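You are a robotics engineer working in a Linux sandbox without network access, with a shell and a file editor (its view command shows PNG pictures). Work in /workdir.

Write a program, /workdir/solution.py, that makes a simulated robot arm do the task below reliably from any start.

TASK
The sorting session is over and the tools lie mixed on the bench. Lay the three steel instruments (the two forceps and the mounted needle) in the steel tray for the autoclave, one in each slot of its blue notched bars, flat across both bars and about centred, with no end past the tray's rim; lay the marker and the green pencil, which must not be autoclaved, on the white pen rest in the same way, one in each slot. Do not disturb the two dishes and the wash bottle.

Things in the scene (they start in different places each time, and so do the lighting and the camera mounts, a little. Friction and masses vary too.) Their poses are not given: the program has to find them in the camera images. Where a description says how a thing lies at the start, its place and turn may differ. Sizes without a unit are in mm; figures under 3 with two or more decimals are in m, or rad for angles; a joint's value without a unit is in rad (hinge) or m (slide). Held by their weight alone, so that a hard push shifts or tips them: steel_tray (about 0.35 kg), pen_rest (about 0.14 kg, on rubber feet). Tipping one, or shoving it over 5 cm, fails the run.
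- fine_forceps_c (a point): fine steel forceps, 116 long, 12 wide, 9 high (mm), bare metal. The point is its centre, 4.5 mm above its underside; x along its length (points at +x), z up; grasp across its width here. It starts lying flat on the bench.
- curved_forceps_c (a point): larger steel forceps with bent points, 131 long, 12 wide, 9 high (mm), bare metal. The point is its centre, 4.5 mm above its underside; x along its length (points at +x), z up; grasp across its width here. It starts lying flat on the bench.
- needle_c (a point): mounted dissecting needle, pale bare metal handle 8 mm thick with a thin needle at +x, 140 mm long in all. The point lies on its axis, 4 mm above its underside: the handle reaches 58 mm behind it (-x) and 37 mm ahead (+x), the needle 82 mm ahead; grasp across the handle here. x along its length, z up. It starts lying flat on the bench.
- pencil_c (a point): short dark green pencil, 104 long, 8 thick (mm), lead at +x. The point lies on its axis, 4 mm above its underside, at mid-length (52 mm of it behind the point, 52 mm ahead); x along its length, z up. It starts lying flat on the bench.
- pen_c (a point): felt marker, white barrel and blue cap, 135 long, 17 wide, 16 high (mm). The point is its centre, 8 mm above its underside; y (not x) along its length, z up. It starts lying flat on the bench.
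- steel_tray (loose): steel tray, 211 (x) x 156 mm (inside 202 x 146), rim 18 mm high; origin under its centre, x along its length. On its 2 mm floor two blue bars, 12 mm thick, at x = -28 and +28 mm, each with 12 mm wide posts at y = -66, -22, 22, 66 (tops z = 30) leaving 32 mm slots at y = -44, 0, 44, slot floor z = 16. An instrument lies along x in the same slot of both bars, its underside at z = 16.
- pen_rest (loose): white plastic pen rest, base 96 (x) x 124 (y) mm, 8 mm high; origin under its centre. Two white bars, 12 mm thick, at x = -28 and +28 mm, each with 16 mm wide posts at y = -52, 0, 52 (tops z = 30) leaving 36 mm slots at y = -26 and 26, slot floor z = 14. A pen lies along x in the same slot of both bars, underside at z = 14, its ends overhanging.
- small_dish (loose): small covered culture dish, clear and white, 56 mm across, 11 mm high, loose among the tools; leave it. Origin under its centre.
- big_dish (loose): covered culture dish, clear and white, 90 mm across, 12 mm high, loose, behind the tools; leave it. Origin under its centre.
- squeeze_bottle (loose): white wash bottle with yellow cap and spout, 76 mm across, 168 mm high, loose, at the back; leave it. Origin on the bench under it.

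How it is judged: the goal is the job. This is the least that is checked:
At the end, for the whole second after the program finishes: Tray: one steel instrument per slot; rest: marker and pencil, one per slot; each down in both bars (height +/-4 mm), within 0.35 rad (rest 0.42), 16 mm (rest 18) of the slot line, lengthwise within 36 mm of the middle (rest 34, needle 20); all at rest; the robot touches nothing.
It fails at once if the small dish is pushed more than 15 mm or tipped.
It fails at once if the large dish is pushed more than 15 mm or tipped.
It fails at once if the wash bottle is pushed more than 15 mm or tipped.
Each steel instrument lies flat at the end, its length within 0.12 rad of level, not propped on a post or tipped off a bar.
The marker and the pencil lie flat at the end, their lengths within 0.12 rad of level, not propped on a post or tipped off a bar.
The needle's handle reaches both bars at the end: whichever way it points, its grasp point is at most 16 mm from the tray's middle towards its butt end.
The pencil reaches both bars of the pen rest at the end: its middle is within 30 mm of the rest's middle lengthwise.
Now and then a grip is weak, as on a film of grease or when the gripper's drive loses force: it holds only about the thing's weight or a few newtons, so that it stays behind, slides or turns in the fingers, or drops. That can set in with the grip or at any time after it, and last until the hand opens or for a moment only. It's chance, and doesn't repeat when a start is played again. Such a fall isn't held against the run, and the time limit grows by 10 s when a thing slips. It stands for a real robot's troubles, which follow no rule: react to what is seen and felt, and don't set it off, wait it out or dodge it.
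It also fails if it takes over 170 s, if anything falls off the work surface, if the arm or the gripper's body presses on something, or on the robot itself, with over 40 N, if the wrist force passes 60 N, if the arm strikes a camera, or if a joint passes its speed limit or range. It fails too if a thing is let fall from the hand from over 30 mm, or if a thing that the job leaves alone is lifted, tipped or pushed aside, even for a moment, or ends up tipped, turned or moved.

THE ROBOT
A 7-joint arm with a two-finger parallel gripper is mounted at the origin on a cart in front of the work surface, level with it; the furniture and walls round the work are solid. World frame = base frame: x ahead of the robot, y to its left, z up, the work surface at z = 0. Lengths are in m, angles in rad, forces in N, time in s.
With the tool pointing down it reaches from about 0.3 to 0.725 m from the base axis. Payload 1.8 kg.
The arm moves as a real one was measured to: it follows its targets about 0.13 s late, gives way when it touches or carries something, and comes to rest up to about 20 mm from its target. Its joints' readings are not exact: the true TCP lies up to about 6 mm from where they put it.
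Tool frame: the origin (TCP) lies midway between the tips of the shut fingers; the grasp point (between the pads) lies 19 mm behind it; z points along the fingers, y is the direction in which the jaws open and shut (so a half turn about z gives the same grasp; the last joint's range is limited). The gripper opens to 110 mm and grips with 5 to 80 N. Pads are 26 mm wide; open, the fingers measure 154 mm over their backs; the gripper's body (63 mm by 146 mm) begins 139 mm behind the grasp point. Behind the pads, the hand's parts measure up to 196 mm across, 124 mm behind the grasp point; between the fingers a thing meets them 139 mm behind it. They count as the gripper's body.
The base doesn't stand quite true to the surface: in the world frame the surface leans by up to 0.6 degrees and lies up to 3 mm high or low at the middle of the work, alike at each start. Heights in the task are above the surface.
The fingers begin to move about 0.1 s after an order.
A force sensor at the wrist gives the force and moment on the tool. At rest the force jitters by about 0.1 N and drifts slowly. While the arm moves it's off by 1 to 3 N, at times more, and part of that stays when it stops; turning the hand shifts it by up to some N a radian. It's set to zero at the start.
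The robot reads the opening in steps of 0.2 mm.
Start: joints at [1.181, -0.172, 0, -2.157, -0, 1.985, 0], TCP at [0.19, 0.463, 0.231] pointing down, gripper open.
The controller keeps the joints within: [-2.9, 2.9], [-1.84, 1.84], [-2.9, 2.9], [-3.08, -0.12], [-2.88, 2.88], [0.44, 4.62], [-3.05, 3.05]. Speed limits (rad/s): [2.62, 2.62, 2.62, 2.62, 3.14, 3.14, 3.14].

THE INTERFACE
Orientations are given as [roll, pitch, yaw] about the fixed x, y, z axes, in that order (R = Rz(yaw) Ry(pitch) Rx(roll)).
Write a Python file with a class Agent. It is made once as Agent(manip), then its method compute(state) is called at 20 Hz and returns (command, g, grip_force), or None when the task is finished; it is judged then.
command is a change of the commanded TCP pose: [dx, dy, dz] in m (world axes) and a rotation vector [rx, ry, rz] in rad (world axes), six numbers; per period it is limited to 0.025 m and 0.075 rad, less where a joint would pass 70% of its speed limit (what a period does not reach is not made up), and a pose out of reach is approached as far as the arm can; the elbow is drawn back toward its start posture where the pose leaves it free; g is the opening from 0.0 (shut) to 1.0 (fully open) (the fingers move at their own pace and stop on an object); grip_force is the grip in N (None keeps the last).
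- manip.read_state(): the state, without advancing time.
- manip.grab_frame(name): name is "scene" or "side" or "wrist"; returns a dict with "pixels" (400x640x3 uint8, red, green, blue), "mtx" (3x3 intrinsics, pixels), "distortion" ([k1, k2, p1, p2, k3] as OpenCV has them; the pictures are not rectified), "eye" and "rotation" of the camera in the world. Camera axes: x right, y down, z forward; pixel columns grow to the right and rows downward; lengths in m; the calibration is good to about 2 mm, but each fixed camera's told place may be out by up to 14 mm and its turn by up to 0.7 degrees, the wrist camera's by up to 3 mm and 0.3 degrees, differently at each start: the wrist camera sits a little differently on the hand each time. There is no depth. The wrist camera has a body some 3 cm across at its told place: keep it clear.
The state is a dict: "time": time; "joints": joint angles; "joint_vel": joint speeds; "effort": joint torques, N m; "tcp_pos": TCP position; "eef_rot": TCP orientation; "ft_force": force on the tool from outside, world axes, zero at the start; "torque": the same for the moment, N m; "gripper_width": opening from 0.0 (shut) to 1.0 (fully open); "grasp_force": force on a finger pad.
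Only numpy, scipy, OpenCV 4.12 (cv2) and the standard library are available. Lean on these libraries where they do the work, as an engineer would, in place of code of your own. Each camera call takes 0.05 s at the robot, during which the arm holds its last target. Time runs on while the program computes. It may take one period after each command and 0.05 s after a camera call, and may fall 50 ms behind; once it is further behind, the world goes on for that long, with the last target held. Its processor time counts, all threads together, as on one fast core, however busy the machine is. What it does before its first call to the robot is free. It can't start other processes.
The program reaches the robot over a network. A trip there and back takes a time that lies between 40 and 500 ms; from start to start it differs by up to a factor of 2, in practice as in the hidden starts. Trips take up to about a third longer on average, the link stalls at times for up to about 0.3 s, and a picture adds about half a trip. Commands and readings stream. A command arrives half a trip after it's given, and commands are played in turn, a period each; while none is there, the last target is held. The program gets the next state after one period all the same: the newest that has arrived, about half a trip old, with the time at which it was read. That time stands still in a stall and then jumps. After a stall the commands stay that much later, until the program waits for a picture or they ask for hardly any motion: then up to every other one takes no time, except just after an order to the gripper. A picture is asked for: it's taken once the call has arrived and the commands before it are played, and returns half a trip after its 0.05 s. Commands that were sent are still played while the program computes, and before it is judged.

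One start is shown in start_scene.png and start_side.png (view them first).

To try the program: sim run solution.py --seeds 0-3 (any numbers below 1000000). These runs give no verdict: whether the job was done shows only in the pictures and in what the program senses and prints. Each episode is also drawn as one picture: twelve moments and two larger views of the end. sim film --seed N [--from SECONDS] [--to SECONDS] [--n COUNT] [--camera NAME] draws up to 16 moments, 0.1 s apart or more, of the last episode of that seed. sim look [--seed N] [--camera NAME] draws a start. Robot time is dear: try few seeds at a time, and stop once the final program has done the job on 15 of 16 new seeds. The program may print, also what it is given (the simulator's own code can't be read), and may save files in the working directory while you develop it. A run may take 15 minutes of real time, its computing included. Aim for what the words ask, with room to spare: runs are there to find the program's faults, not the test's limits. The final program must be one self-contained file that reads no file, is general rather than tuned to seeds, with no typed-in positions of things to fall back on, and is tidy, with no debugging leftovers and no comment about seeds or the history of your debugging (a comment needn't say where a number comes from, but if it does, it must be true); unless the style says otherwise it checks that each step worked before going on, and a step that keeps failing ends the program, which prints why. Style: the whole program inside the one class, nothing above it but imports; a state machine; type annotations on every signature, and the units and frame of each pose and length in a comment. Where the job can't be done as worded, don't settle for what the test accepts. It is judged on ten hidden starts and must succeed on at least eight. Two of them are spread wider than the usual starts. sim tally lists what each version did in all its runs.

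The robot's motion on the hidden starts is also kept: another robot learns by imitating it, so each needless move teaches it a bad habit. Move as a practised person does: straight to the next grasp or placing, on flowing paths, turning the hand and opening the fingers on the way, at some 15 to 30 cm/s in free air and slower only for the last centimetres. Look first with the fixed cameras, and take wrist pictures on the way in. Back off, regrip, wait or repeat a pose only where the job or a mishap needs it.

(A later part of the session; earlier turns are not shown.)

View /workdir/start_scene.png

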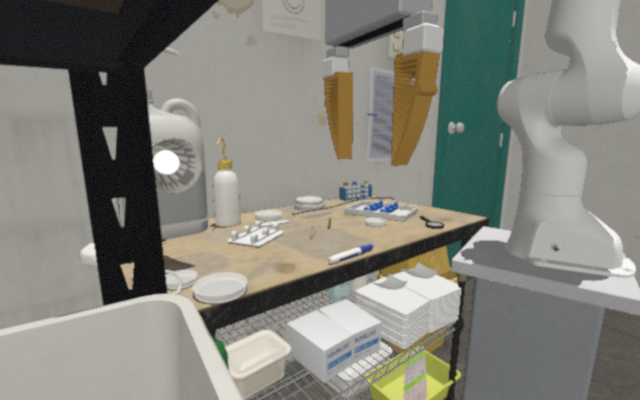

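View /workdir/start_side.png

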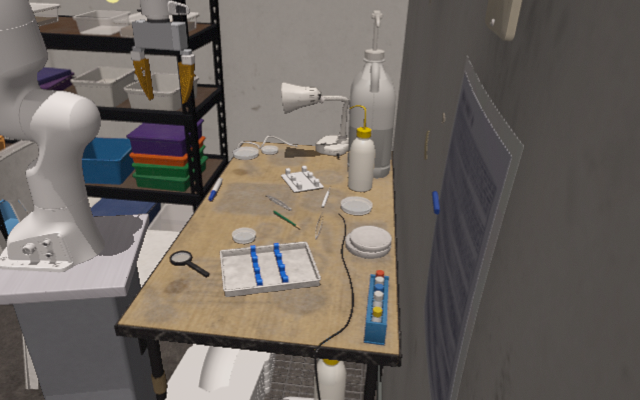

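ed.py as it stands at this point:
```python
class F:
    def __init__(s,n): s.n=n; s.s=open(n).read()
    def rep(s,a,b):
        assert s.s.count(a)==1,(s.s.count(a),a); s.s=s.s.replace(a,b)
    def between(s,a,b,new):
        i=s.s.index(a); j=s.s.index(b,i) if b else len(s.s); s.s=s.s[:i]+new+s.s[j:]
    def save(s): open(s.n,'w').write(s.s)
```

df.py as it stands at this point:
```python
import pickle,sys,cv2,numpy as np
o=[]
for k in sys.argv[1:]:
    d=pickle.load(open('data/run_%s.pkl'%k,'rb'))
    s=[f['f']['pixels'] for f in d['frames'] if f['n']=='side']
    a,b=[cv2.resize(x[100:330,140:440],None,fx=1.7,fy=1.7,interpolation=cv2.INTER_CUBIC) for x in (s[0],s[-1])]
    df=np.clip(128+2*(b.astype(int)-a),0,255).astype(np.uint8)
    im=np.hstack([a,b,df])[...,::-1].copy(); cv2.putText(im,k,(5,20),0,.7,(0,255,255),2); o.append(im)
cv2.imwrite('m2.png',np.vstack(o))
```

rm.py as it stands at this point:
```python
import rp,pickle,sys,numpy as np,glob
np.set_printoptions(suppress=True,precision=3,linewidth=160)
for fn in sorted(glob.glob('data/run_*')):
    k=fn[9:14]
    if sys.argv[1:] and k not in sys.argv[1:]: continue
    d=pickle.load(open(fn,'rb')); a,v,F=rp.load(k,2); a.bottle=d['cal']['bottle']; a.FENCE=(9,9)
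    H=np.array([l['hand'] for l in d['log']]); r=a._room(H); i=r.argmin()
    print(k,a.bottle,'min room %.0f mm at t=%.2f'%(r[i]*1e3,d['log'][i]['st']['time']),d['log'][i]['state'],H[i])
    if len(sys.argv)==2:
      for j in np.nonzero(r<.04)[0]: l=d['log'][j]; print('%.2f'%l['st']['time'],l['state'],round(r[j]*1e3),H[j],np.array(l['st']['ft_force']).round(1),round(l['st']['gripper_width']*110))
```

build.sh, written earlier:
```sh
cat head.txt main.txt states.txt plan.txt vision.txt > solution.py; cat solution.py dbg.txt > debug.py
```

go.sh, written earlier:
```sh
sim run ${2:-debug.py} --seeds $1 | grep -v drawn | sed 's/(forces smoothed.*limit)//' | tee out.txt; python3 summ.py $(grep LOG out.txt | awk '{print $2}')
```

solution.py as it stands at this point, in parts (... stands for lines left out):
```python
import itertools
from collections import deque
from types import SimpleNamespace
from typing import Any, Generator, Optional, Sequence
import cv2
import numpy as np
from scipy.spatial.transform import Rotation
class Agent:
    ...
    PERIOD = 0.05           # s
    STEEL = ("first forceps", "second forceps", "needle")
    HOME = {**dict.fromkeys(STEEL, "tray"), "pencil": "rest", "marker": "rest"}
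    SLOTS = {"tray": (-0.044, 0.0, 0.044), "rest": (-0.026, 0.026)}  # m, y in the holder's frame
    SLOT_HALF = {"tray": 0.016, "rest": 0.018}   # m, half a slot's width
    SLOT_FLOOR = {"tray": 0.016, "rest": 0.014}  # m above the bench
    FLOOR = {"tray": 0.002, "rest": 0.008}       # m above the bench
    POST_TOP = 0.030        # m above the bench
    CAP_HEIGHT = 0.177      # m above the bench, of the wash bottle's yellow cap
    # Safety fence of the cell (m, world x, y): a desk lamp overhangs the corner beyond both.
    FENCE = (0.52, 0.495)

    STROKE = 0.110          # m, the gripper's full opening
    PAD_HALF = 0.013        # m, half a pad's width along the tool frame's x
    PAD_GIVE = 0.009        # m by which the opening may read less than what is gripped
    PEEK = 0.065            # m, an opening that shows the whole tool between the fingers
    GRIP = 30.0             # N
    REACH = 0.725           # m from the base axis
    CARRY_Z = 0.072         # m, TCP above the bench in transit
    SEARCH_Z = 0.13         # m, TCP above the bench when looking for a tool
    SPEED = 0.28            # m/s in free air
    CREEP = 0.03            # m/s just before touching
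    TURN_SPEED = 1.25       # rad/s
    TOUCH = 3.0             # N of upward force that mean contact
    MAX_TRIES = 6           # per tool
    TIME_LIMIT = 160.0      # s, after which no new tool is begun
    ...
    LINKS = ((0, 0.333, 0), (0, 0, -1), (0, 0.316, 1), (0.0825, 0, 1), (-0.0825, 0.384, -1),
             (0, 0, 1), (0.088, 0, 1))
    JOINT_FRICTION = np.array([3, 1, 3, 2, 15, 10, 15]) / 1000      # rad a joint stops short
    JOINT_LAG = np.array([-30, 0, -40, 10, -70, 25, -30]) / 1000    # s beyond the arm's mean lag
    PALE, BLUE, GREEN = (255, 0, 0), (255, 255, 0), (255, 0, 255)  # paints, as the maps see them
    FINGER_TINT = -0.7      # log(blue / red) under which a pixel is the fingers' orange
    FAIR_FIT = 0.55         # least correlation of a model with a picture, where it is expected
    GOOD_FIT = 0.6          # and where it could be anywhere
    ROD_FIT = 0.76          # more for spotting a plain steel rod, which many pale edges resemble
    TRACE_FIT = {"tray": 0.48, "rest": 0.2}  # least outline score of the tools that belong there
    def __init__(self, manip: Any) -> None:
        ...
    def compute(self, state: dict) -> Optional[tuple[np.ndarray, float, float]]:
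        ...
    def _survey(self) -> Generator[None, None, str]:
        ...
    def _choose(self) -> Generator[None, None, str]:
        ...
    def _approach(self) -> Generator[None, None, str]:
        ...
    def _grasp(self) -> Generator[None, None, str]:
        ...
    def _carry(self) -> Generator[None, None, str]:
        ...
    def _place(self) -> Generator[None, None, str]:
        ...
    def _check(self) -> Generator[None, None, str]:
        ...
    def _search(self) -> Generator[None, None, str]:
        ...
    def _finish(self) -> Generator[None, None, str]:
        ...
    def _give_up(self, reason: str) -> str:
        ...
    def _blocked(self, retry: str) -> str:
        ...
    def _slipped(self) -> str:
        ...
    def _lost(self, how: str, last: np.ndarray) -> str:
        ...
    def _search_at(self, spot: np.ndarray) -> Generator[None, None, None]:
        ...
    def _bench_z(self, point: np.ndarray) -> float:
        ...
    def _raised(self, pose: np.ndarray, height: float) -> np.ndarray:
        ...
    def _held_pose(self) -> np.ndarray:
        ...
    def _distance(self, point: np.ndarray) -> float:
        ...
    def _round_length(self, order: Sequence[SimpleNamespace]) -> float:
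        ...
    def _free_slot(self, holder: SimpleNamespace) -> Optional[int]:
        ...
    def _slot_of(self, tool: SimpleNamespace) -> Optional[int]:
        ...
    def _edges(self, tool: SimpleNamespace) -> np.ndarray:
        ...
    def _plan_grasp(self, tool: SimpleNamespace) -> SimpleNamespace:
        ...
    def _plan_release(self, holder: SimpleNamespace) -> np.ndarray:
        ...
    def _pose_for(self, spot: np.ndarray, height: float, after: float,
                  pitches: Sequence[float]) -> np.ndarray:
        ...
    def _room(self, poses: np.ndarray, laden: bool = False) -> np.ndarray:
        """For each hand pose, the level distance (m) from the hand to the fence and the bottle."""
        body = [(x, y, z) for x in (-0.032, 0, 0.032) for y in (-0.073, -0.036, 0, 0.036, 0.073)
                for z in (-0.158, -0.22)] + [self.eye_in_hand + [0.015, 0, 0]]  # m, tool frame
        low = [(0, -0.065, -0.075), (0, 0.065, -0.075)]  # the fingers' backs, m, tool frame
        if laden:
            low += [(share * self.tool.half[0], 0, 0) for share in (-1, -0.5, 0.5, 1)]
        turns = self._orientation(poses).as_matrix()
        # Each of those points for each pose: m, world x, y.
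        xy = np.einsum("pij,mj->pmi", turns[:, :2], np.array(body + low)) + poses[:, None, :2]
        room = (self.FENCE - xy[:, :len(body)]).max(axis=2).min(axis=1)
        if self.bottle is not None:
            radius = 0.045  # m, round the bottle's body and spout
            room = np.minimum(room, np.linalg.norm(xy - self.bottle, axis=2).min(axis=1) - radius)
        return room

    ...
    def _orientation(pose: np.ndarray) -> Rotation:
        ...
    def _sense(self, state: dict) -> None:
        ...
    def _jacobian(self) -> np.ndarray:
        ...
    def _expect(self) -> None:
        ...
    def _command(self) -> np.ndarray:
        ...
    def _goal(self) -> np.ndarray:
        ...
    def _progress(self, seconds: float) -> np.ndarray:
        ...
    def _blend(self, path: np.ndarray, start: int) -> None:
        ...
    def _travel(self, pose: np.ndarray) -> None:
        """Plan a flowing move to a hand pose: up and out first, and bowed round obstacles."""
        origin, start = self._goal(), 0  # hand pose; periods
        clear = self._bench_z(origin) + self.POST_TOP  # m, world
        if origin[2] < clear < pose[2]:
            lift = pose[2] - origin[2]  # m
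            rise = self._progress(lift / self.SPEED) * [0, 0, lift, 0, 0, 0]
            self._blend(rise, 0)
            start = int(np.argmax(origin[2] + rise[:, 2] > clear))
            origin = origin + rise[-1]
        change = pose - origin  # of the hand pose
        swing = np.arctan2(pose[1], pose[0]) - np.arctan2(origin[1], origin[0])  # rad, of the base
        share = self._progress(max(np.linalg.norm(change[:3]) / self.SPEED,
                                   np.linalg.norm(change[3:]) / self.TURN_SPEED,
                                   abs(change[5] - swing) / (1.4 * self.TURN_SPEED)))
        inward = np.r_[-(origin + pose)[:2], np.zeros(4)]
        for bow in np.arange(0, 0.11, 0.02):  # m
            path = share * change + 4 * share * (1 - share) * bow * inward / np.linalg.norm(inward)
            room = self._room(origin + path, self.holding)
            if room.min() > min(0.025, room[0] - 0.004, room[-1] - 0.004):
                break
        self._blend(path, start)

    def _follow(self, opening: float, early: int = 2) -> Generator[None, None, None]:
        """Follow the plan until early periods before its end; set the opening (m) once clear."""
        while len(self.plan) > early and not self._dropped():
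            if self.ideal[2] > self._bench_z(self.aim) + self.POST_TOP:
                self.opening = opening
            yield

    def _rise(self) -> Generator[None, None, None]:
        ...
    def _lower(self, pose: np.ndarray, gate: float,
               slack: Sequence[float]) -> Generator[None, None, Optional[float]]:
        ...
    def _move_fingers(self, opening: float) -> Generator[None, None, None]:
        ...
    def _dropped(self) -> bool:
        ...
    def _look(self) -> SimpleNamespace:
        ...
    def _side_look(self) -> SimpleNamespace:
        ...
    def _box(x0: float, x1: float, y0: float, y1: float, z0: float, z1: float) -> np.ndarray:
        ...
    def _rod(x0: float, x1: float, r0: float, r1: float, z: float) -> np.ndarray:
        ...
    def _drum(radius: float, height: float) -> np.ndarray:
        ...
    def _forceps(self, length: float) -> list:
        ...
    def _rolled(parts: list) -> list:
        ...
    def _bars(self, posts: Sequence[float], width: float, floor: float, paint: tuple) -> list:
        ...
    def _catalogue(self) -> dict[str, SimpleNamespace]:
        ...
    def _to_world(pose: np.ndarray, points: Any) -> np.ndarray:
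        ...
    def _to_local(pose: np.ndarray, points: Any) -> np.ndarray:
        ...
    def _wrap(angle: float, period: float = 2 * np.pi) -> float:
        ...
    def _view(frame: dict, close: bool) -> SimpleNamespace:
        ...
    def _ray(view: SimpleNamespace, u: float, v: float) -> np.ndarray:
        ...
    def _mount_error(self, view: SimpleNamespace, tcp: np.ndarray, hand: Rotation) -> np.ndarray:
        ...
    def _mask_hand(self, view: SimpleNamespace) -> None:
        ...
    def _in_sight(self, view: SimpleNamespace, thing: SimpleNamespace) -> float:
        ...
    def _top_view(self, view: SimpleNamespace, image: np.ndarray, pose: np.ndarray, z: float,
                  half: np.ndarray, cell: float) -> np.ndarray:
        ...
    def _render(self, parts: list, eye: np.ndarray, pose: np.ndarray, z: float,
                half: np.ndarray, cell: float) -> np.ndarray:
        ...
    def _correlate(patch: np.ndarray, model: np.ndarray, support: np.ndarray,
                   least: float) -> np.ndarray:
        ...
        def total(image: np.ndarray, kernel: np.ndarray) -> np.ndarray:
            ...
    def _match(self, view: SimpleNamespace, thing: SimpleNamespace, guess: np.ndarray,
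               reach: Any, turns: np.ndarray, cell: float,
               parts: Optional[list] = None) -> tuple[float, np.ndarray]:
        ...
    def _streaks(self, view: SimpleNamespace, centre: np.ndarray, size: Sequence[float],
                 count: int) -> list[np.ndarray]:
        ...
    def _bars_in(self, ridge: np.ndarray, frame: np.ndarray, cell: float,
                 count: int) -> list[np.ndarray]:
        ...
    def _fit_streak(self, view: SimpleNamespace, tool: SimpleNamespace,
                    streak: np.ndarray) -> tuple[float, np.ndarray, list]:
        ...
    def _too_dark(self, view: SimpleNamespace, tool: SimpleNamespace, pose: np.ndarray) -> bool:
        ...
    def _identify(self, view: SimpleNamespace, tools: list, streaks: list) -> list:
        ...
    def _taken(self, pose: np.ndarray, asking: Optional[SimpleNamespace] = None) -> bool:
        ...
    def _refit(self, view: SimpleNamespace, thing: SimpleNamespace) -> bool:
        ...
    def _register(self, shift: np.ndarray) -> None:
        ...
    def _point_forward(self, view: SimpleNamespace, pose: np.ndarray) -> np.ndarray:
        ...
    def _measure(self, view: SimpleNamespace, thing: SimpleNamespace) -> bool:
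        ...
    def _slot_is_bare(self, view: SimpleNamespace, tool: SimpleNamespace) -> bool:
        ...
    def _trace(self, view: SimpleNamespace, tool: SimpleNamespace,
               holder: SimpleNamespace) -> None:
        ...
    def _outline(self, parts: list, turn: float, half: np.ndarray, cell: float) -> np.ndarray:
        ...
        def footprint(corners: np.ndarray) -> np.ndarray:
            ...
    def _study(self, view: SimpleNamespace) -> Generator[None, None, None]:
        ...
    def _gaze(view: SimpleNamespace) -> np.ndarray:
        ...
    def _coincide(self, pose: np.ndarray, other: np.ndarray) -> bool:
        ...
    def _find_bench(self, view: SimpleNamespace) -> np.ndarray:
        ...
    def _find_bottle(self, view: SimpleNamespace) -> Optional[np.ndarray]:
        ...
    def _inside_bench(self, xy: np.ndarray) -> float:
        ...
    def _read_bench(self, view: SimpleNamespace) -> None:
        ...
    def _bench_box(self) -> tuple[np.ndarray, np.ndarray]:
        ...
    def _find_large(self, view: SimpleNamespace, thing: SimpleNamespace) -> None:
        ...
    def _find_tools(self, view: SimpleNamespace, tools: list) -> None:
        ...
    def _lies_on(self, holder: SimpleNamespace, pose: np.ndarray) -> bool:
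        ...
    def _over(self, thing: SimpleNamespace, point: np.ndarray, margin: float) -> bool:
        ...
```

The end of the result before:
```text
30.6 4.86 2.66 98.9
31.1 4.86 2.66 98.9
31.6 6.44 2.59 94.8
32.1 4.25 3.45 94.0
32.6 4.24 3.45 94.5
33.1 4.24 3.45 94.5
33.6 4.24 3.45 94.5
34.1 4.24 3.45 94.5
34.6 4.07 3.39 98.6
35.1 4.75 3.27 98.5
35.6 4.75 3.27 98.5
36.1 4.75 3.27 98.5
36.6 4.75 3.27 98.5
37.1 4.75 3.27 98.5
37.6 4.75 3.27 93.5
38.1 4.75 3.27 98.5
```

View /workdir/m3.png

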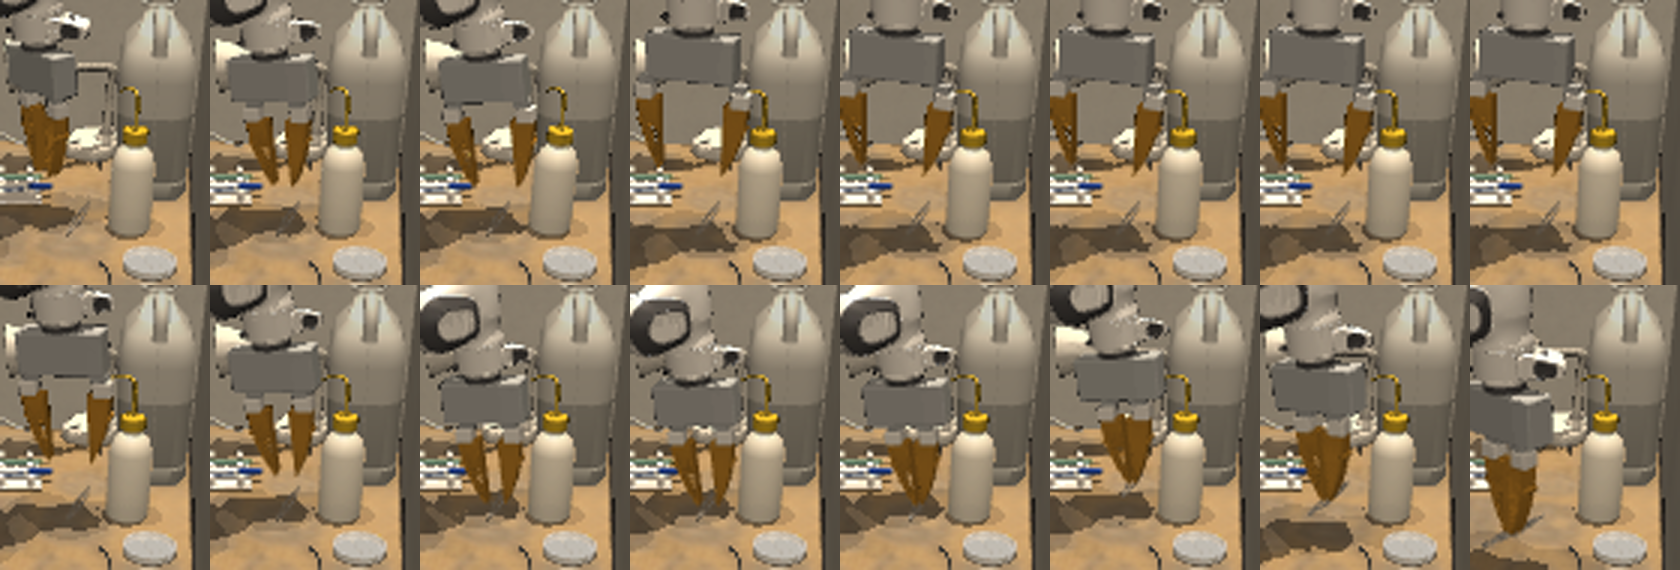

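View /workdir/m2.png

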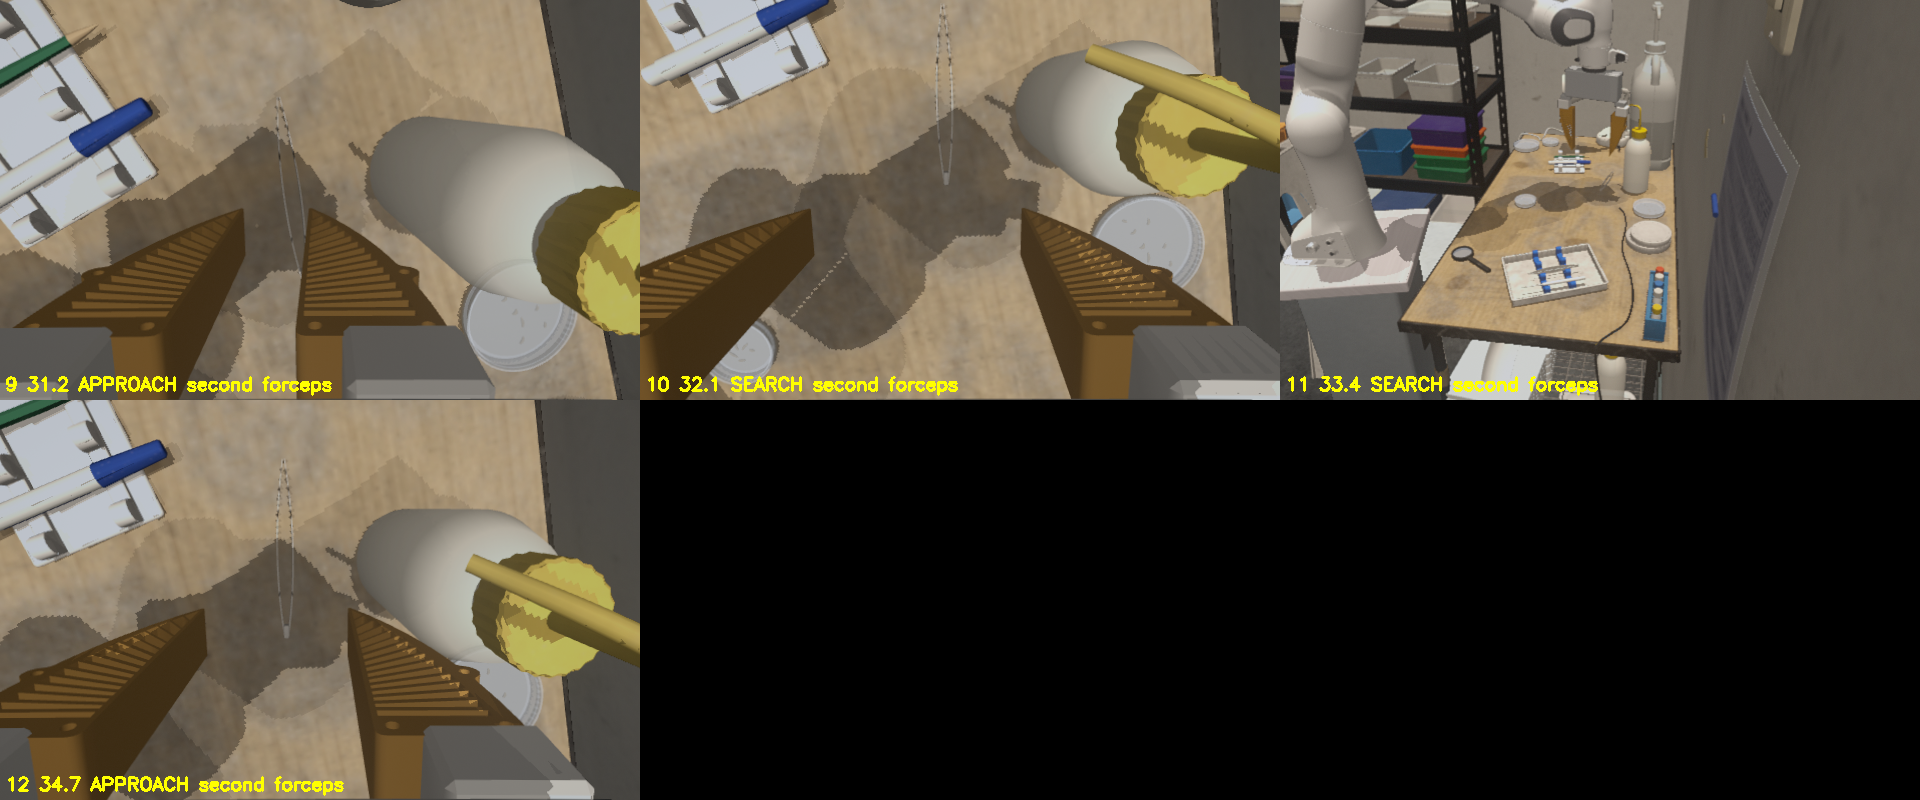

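```bash
cd /workdir && python3 - <<'E'
from ed import F
f=F('plan.txt')
f.rep("""                self.opening = opening
            yield
""","""                self.opening = min(opening, self._widest())
            yield

    def _widest(self) -> float:
        \"\"\"The widest opening (m) that keeps the fingers' backs clear all along the plan.\"\"\"
        poses = np.vstack([self.hand, self.aim + np.cumsum(self.plan, axis=0)])  # hand poses
        return self.NARROW + 2 * max(0.0, round(self._room(poses).min() - 0.002, 3))
""")
f.rep("""        low = [(0, -0.065, -0.075), (0, 0.065, -0.075)]  # the fingers' backs, m, tool frame
""","""        back = self.NARROW / 2 + 0.044  # m
        low = [(0, -back, -0.075), (0, back, -0.075)]  # the fingers' backs, m, tool frame
""")
f.save()
f=F('main.txt')
f.rep("""    GRIP = 30.0 ""","""    NARROW = 0.042          # m, the opening that is allowed for beside obstacles
    GRIP = 30.0 """)
f.save()
E
sh build.sh; awk 'length>100' solution.py; grep -n "RAT\|DK\|seed\|debug" solution.py; python3 -m pyflakes solution.py; python3 - <<'E'
import ast
t=ast.parse(open('/workdir/solution.py').read())
print([type(n).__name__ for n in t.body])
src=open('/workdir/solution.py').read()
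for n in ast.walk(t):
    if isinstance(n,ast.FunctionDef):
        if n.returns is None or any(a.annotation is None and a.arg!='self' for a in n.args.args): print('unannotated',n.name)
        if src.count(n.name)<2: print('unused',n.name)
    if isinstance(n,ast.Lambda): print('lambda',n.lineno)
import re
for c in re.findall(r'^    ([A-Z_]+) =',src,re.M):
    if src.count(c)<2: print('unused',c)
E
sh go.sh 4-4; python3 df.py $(grep LOG out.txt | awk '{print $2}')
```

```text
['Import', 'ImportFrom', 'ImportFrom', 'ImportFrom', 'Import', 'Import', 'ImportFrom', 'ClassDef']
unused __init__
unused compute
seed 4: ran (38.97 s, 1.66 s of it while the program computed)
  peaks : {'wrist_N': 12.53, 'joint_speed': 0.43}
  printed:
    All five tools lie in their slots.
    LOG 14365
1 run
== 14365
nee:0.99 fir:0.93 sma:0.94 tra:0.96 fir:0.87 pen:0.97 res:0.95 mar:0.94 sec:0.87 res:0.89 sec:0.73 tra:0.94
3.1[-4.3 0.2] 0.1[ 0.6 -1.3] -0.6[0.8 2.7] -0.4[-0.2 -1. ] -0.1[1.6 1.1] 1.4[ 1.5 -0.8] lean=0.10 -0.0[-1.2 -2.2] 1.0[-0.5 -2.3] 1.3[0.1 2. ] lean=0.10 1.0[0.3 0. ]
```

```bash
cd /workdir && sim tally | tail -2; python3 rm.py 14365 | head -1; python3 -c "
import cv2,numpy as np
a,b=cv2.imread('m.png'),cv2.imread('m2.png'); b=cv2.resize(b,(a.shape[1],b.shape[0])); cv2.imwrite('m.png',np.vstack([a,b]))"
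```

View /workdir/m.png

```text
version 10, debug.py: 1 runs, on seeds 4; peak wrist force 12 N, highest fall 0 mm, largest shift of a thing to be left alone 0 mm
The program as it stands hasn't run.
14365 [0.752 0.221] min room -12 mm at t=33.19 CARRY [ 0.655  0.231  0.072 -0.051 -0.089  1.009]
```

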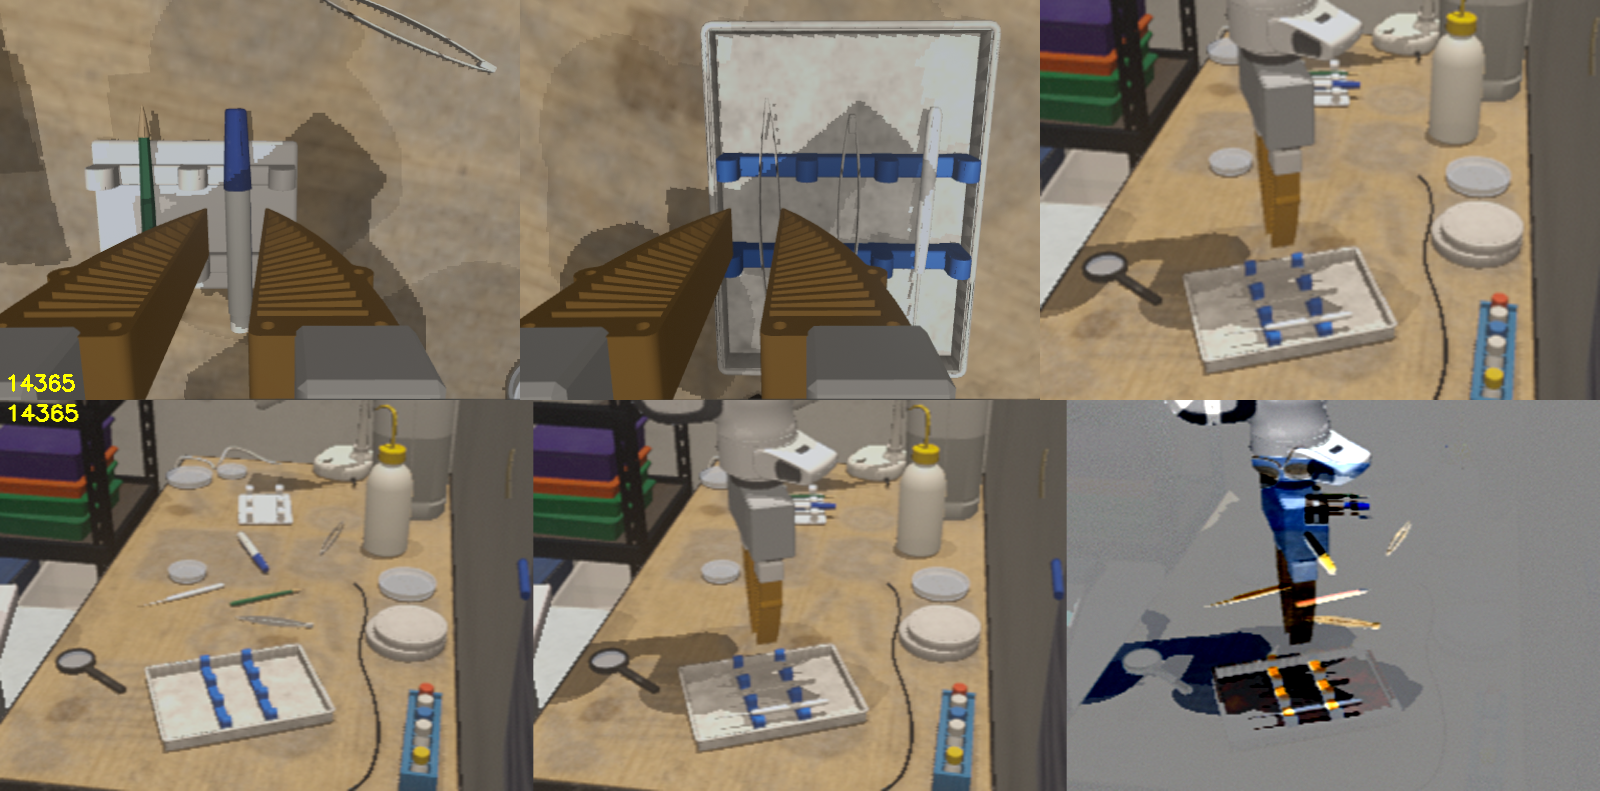

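```bash
cd /workdir && cat > rb.py <<'E'
import pickle,sys,numpy as np,glob
from solution import Agent
np.set_printoptions(suppress=True,precision=3,linewidth=160)
for fn in sorted(glob.glob('data/run_*')):
    k=fn[9:14]
    if sys.argv[1:] and k not in sys.argv[1:]: continue
    d=pickle.load(open(fn,'rb')); b=d['cal']['bottle']; R=[]
    if b is None: print(k,'no bottle'); continue
    for l in d['log']:
        w=l['st']['gripper_width']*.055; h=l['hand']
        P=[(x,y,z) for x in(-.032,0,.032) for y in np.linspace(-.073,.073,7) for z in(-.158,-.19,-.22)]+[(x,s*(w+t),z) for x in(-.013,.013) for s in(-1,1) for z,t in((0,.002),(-.038,.022),(-.075,.035),(-.11,.043),(-.143,.043))]
        W=Agent._orientation(h).apply(P)+h[:3]; r=np.linalg.norm(W[:,:2]-b,axis=1)
        R.append(((r-.038)[W[:,2]<.17].min(initial=1),r[W[:,2]<.26].min(initial=1)))
    R=np.array(R); i,j=R.argmin(0)
    print(k,'body gap %.0f mm (%s)  axis dist below spout top %.0f (%s)'%(R[i,0]*1e3,d['log'][i]['state'],R[j,1]*1e3,d['log'][j]['state']))
E
python3 rb.py; python3 rm.py 14365 | grep CARRY
```

```text
14365 body gap 5 mm (CARRY)  axis dist below spout top 33 (CARRY)
22140 body gap 72 mm (APPROACH)  axis dist below spout top 86 (CARRY)
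31576 body gap 78 mm (GRASP)  axis dist below spout top 115 (GRASP)
31977 body gap 45 mm (CARRY)  axis dist below spout top 79 (GRASP)
36534 body gap 15 mm (GRASP)  axis dist below spout top 33 (CARRY)
41085 body gap 80 mm (GRASP)  axis dist below spout top 107 (GRASP)
42273 body gap 90 mm (GRASP)  axis dist below spout top 113 (APPROACH)
51436 body gap 99 mm (APPROACH)  axis dist below spout top 114 (APPROACH)
56891 body gap 131 mm (CHECK)  axis dist below spout top 159 (APPROACH)
65634 body gap 63 mm (GRASP)  axis dist below spout top 101 (GRASP)
79932 body gap 26 mm (GRASP)  axis dist below spout top 51 (GRASP)
80481 body gap 70 mm (CARRY)  axis dist below spout top 98 (CARRY)
86425 body gap 41 mm (APPROACH)  axis dist below spout top 78 (GRASP)
90108 body gap 115 mm (GRASP)  axis dist below spout top 152 (CARRY)
93729 body gap 62 mm (APPROACH)  axis dist below spout top 80 (CARRY)
14365 [0.752 0.221] min room -12 mm at t=33.19 CARRY [ 0.655  0.231  0.072 -0.051 -0.089  1.009]
32.29 CARRY -1 [ 0.662  0.267  0.005 -0.048 -0.086  1.111] [-0.2  0.3 -0. ] 10
32.33 CARRY -1 [ 0.662  0.267  0.005 -0.049 -0.087  1.111] [-0.1  0.7  0.1] 10
32.40 CARRY -2 [ 0.662  0.266  0.005 -0.05  -0.088  1.111] [ 0.1  0.7 -0. ] 10
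32.45 CARRY -2 [ 0.663  0.266  0.005 -0.051 -0.089  1.11 ] [-0.4  0.9 -0.1] 10
32.48 CARRY -2 [ 0.663  0.265  0.005 -0.051 -0.089  1.11 ] [-0.4  0.8 -0.1] 10
32.54 CARRY -2 [ 0.663  0.265  0.005 -0.052 -0.089  1.111] [-0.5  0.7  0.1] 10
32.59 CARRY -2 [ 0.663  0.265  0.005 -0.053 -0.09   1.111] [-0.6  0.8  0.2] 10
32.65 CARRY -2 [ 0.663  0.265  0.005 -0.054 -0.09   1.111] [-0.5  0.9 -0.9] 10
32.70 CARRY -2 [ 0.663  0.265  0.006 -0.055 -0.089  1.111] [ 0.2  0.5 -1.1] 10
32.75 CARRY -3 [ 0.662  0.264  0.009 -0.059 -0.086  1.11 ] [ 0.4  0.8 -1.5] 10
32.79 CARRY -3 [ 0.662  0.263  0.013 -0.061 -0.083  1.109] [-0.1  1.1 -1.4] 10
32.85 CARRY -4 [ 0.663  0.262  0.021 -0.065 -0.082  1.107] [-1.1  0.7 -1.9] 10
32.90 CARRY -4 [ 0.663  0.261  0.031 -0.066 -0.083  1.105] [-0.7  0.1 -1.5] 10
32.94 CARRY -5 [ 0.663  0.26   0.039 -0.066 -0.085  1.1  ] [-1.1 -0.6 -1.7] 10
33.00 CARRY -6 [ 0.664  0.257  0.052 -0.062 -0.088  1.089] [0.2 1.1 0.5] 10
33.04 CARRY -6 [ 0.664  0.255  0.059 -0.058 -0.092  1.077] [1.4 1.4 1.5] 10
33.10 CARRY -7 [ 0.662  0.248  0.067 -0.054 -0.093  1.054] [0.  1.9 2.3] 10
33.14 CARRY -10 [ 0.659  0.242  0.07  -0.052 -0.092  1.034] [1.5 2.5 0. ] 10
33.19 CARRY -12 [ 0.655  0.231  0.072 -0.051 -0.089  1.009] [0.2 2.7 0.2] 10
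33.23 CARRY -8 [ 0.651  0.221  0.073 -0.05  -0.086  0.986] [0.5 0.8 1.2] 10
33.28 CARRY 2 [ 0.645  0.208  0.072 -0.05  -0.081  0.957] [ 0.6 -0.4  1.8] 10
33.33 CARRY 13 [ 0.64   0.196  0.071 -0.049 -0.077  0.933] [1.6 0.9 1. ] 10
33.40 CARRY 19 [ 0.631  0.174  0.068 -0.049 -0.069  0.888] [ 0.1  0.3 -1.9] 10
33.42 CARRY 19 [ 0.628  0.166  0.068 -0.049 -0.067  0.872] [ 1.3  0.2 -0.5] 10
33.49 CARRY 26 [ 0.619  0.147  0.066 -0.048 -0.06   0.832] [-1.8  1.7 -0.6] 10
33.54 CARRY 35 [ 0.612  0.133  0.065 -0.047 -0.055  0.802] [-1.   2.4 -1. ] 10
```

```bash
cd /workdir && cp solution.py prev.py && python3 - <<'E'
from ed import F
f=F('plan.txt')
f.rep("""        for bow in np.arange(0, 0.11, 0.02):  # m
""","""        run = share[:, 0] * np.linalg.norm(change[:2])  # m from the origin
        for bow in np.arange(0, 0.01 + min(0.1, run[-1] / 3), 0.01):  # m
""")
f.rep("""            if room.min() > min(0.025, room[0] - 0.004, room[-1] - 0.004):
                break
""","""            # From an end that is close to an obstacle, the path must draw away and not skim it.
            need = np.minimum(room[0] + 0.3 * run, room[-1] + 0.3 * (run[-1] - run)) - 0.003  # m
            if (room > np.minimum(need, 0.025)).all():
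                break
""")
f.save()
E
sh build.sh; cat > bw.py <<'E'
import pickle,glob,numpy as np
A=[]
for fn in ('prev.py','solution.py'):
    g={}; exec(open(fn).read().replace("        self._blend(path, start)","        self.r=(round(bow*1e3),*(np.round(1e3*np.r_[room[0],room.min(),room[-1]]).astype(int).tolist()))"),g); A.append(g['Agent'])
for fn in sorted(glob.glob('data/run_*')):
    d=pickle.load(open(fn,'rb')); L=d['log']
    S=[(L[i]['aim'],L[i]['state']) for i in range(len(L)-1) if L[i]['state'] in('GRASP','PLACE') and L[i+1]['state']!=L[i]['state']]
    for (p,s),(q,_) in zip(S,S[1:]):
        o=[]
        for C in A:
            a=C(None); a.__dict__.update(d['cal']); a.aim=p.copy(); a.holding=s=='GRASP'; a.tool=a.tools[0]; a._travel(a._raised(q,.072)); o.append(a.r)
        if o[0][0] or o[1][0]: print(fn[9:14],s,round(np.linalg.norm((p-q)[:2]),2),o)
E
python3 bw.py
```

```text
14365 GRASP 0.44 [(0, -1, -4, 337), (50, -1, -1, 337)]
36534 PLACE 0.3 [(100, 15, -10, 4), (100, 15, -10, 4)]
36534 GRASP 0.27 [(100, 3, -8, 38), (90, 3, -10, 38)]
36534 PLACE 0.25 [(40, 37, 34, 60), (30, 37, 29, 60)]
42273 PLACE 0.27 [(20, 19, 19, 37), (20, 19, 19, 37)]
42273 GRASP 0.23 [(20, 37, 33, 62), (10, 37, 27, 62)]
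79932 GRASP 0.58 [(40, 12, 9, 469), (90, 12, 11, 469)]
80481 PLACE 0.29 [(20, 23, 23, 65), (10, 23, 23, 65)]
```

```bash
cd /workdir && awk 'length>100' solution.py; md5sum solution.py; sim run solution.py --seeds 100-103; sim tally | tail -2
```

```text
1750eef5707765eaa2e43ea58c082bd8  solution.py
seed 100: ran (39.58 s, 1.39 s of it while the program computed)
  peaks (forces smoothed over 0.04 s; joint_speed as a share of its limit): {'wrist_N': 9.53, 'joint_speed': 0.51}
  printed:
    All five tools lie in their slots.
seed 101: ran (40.23 s, 0.97 s of it while the program computed)
  peaks (forces smoothed over 0.04 s; joint_speed as a share of its limit): {'wrist_N': 9.62, 'joint_speed': 0.51}
  printed:
    All five tools lie in their slots.
seed 102: ran (38.73 s, 1.47 s of it while the program computed)
  peaks (forces smoothed over 0.04 s; joint_speed as a share of its limit): {'wrist_N': 9.16, 'joint_speed': 0.52}
  printed:
    All five tools lie in their slots.
seed 103: stopped at 10.77 s: the arm or the gripper's body pressed on something with over 40 N (gripper body/arm wrist3 on wall_y1_c0) (10.77 s, 0.76 s of it while the program computed)
  peaks (forces smoothed over 0.04 s; joint_speed as a share of its limit): {'wrist_N': 42.1, 'joint_speed': 0.57}
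seed 100 drawn, picture: /workdir/pics/film_39_100.png
seed 101 drawn, picture: /workdir/pics/film_39_101.png
seed 102 drawn, picture: /workdir/pics/film_39_102.png
seed 103 drawn, picture: /workdir/pics/film_39_103.png
4 run
version 10, debug.py: 1 runs, on seeds 4; peak wrist force 12 N, highest fall 0 mm, largest shift of a thing to be left alone 0 mm
version 11, solution.py as it stands: 4 runs, on seeds 100-103; peak wrist force 42 N, highest fall 0 mm, largest shift of a thing to be left alone 0 mm
```

View /workdir/pics/film_39_103.png

```bash
cd /workdir && sim film --seed 103 --from 9.8 --to 10.7 --n 4 --camera scene; cp pics/$(ls -t pics | head -1) a.png;  sim film --seed 103 --from 9.8 --to 10.7 --n 4 --camera wrist; cp pics/$(ls -t pics | head -1) b.png; sim film --seed 103 --from 9.8 --to 10.7 --n 4 --camera side; cp pics/$(ls -t pics | head -1) c.png; python3 -c "
import cv2,numpy as np
x=[cv2.imread(f+'.png') for f in 'abc']; print(x[0].shape); cv2.imwrite('m.png',np.vstack(x))"
```

View /workdir/m.png

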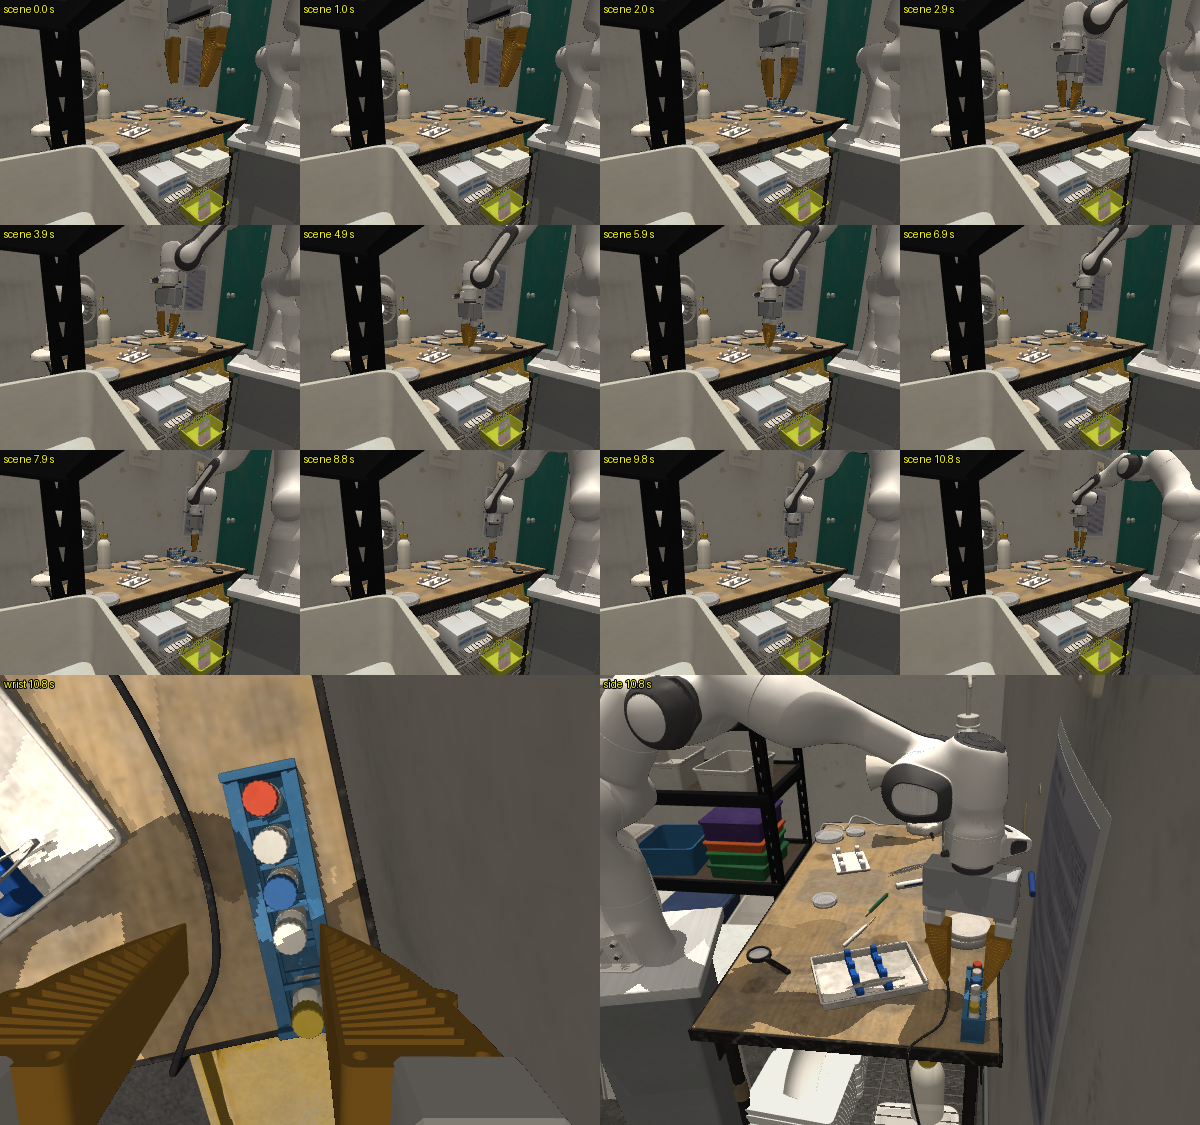

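```text
picture: /workdir/pics/part_5_103.png
picture: /workdir/pics/part_6_103.png
picture: /workdir/pics/part_7_103.png
(900, 1200, 3)
```

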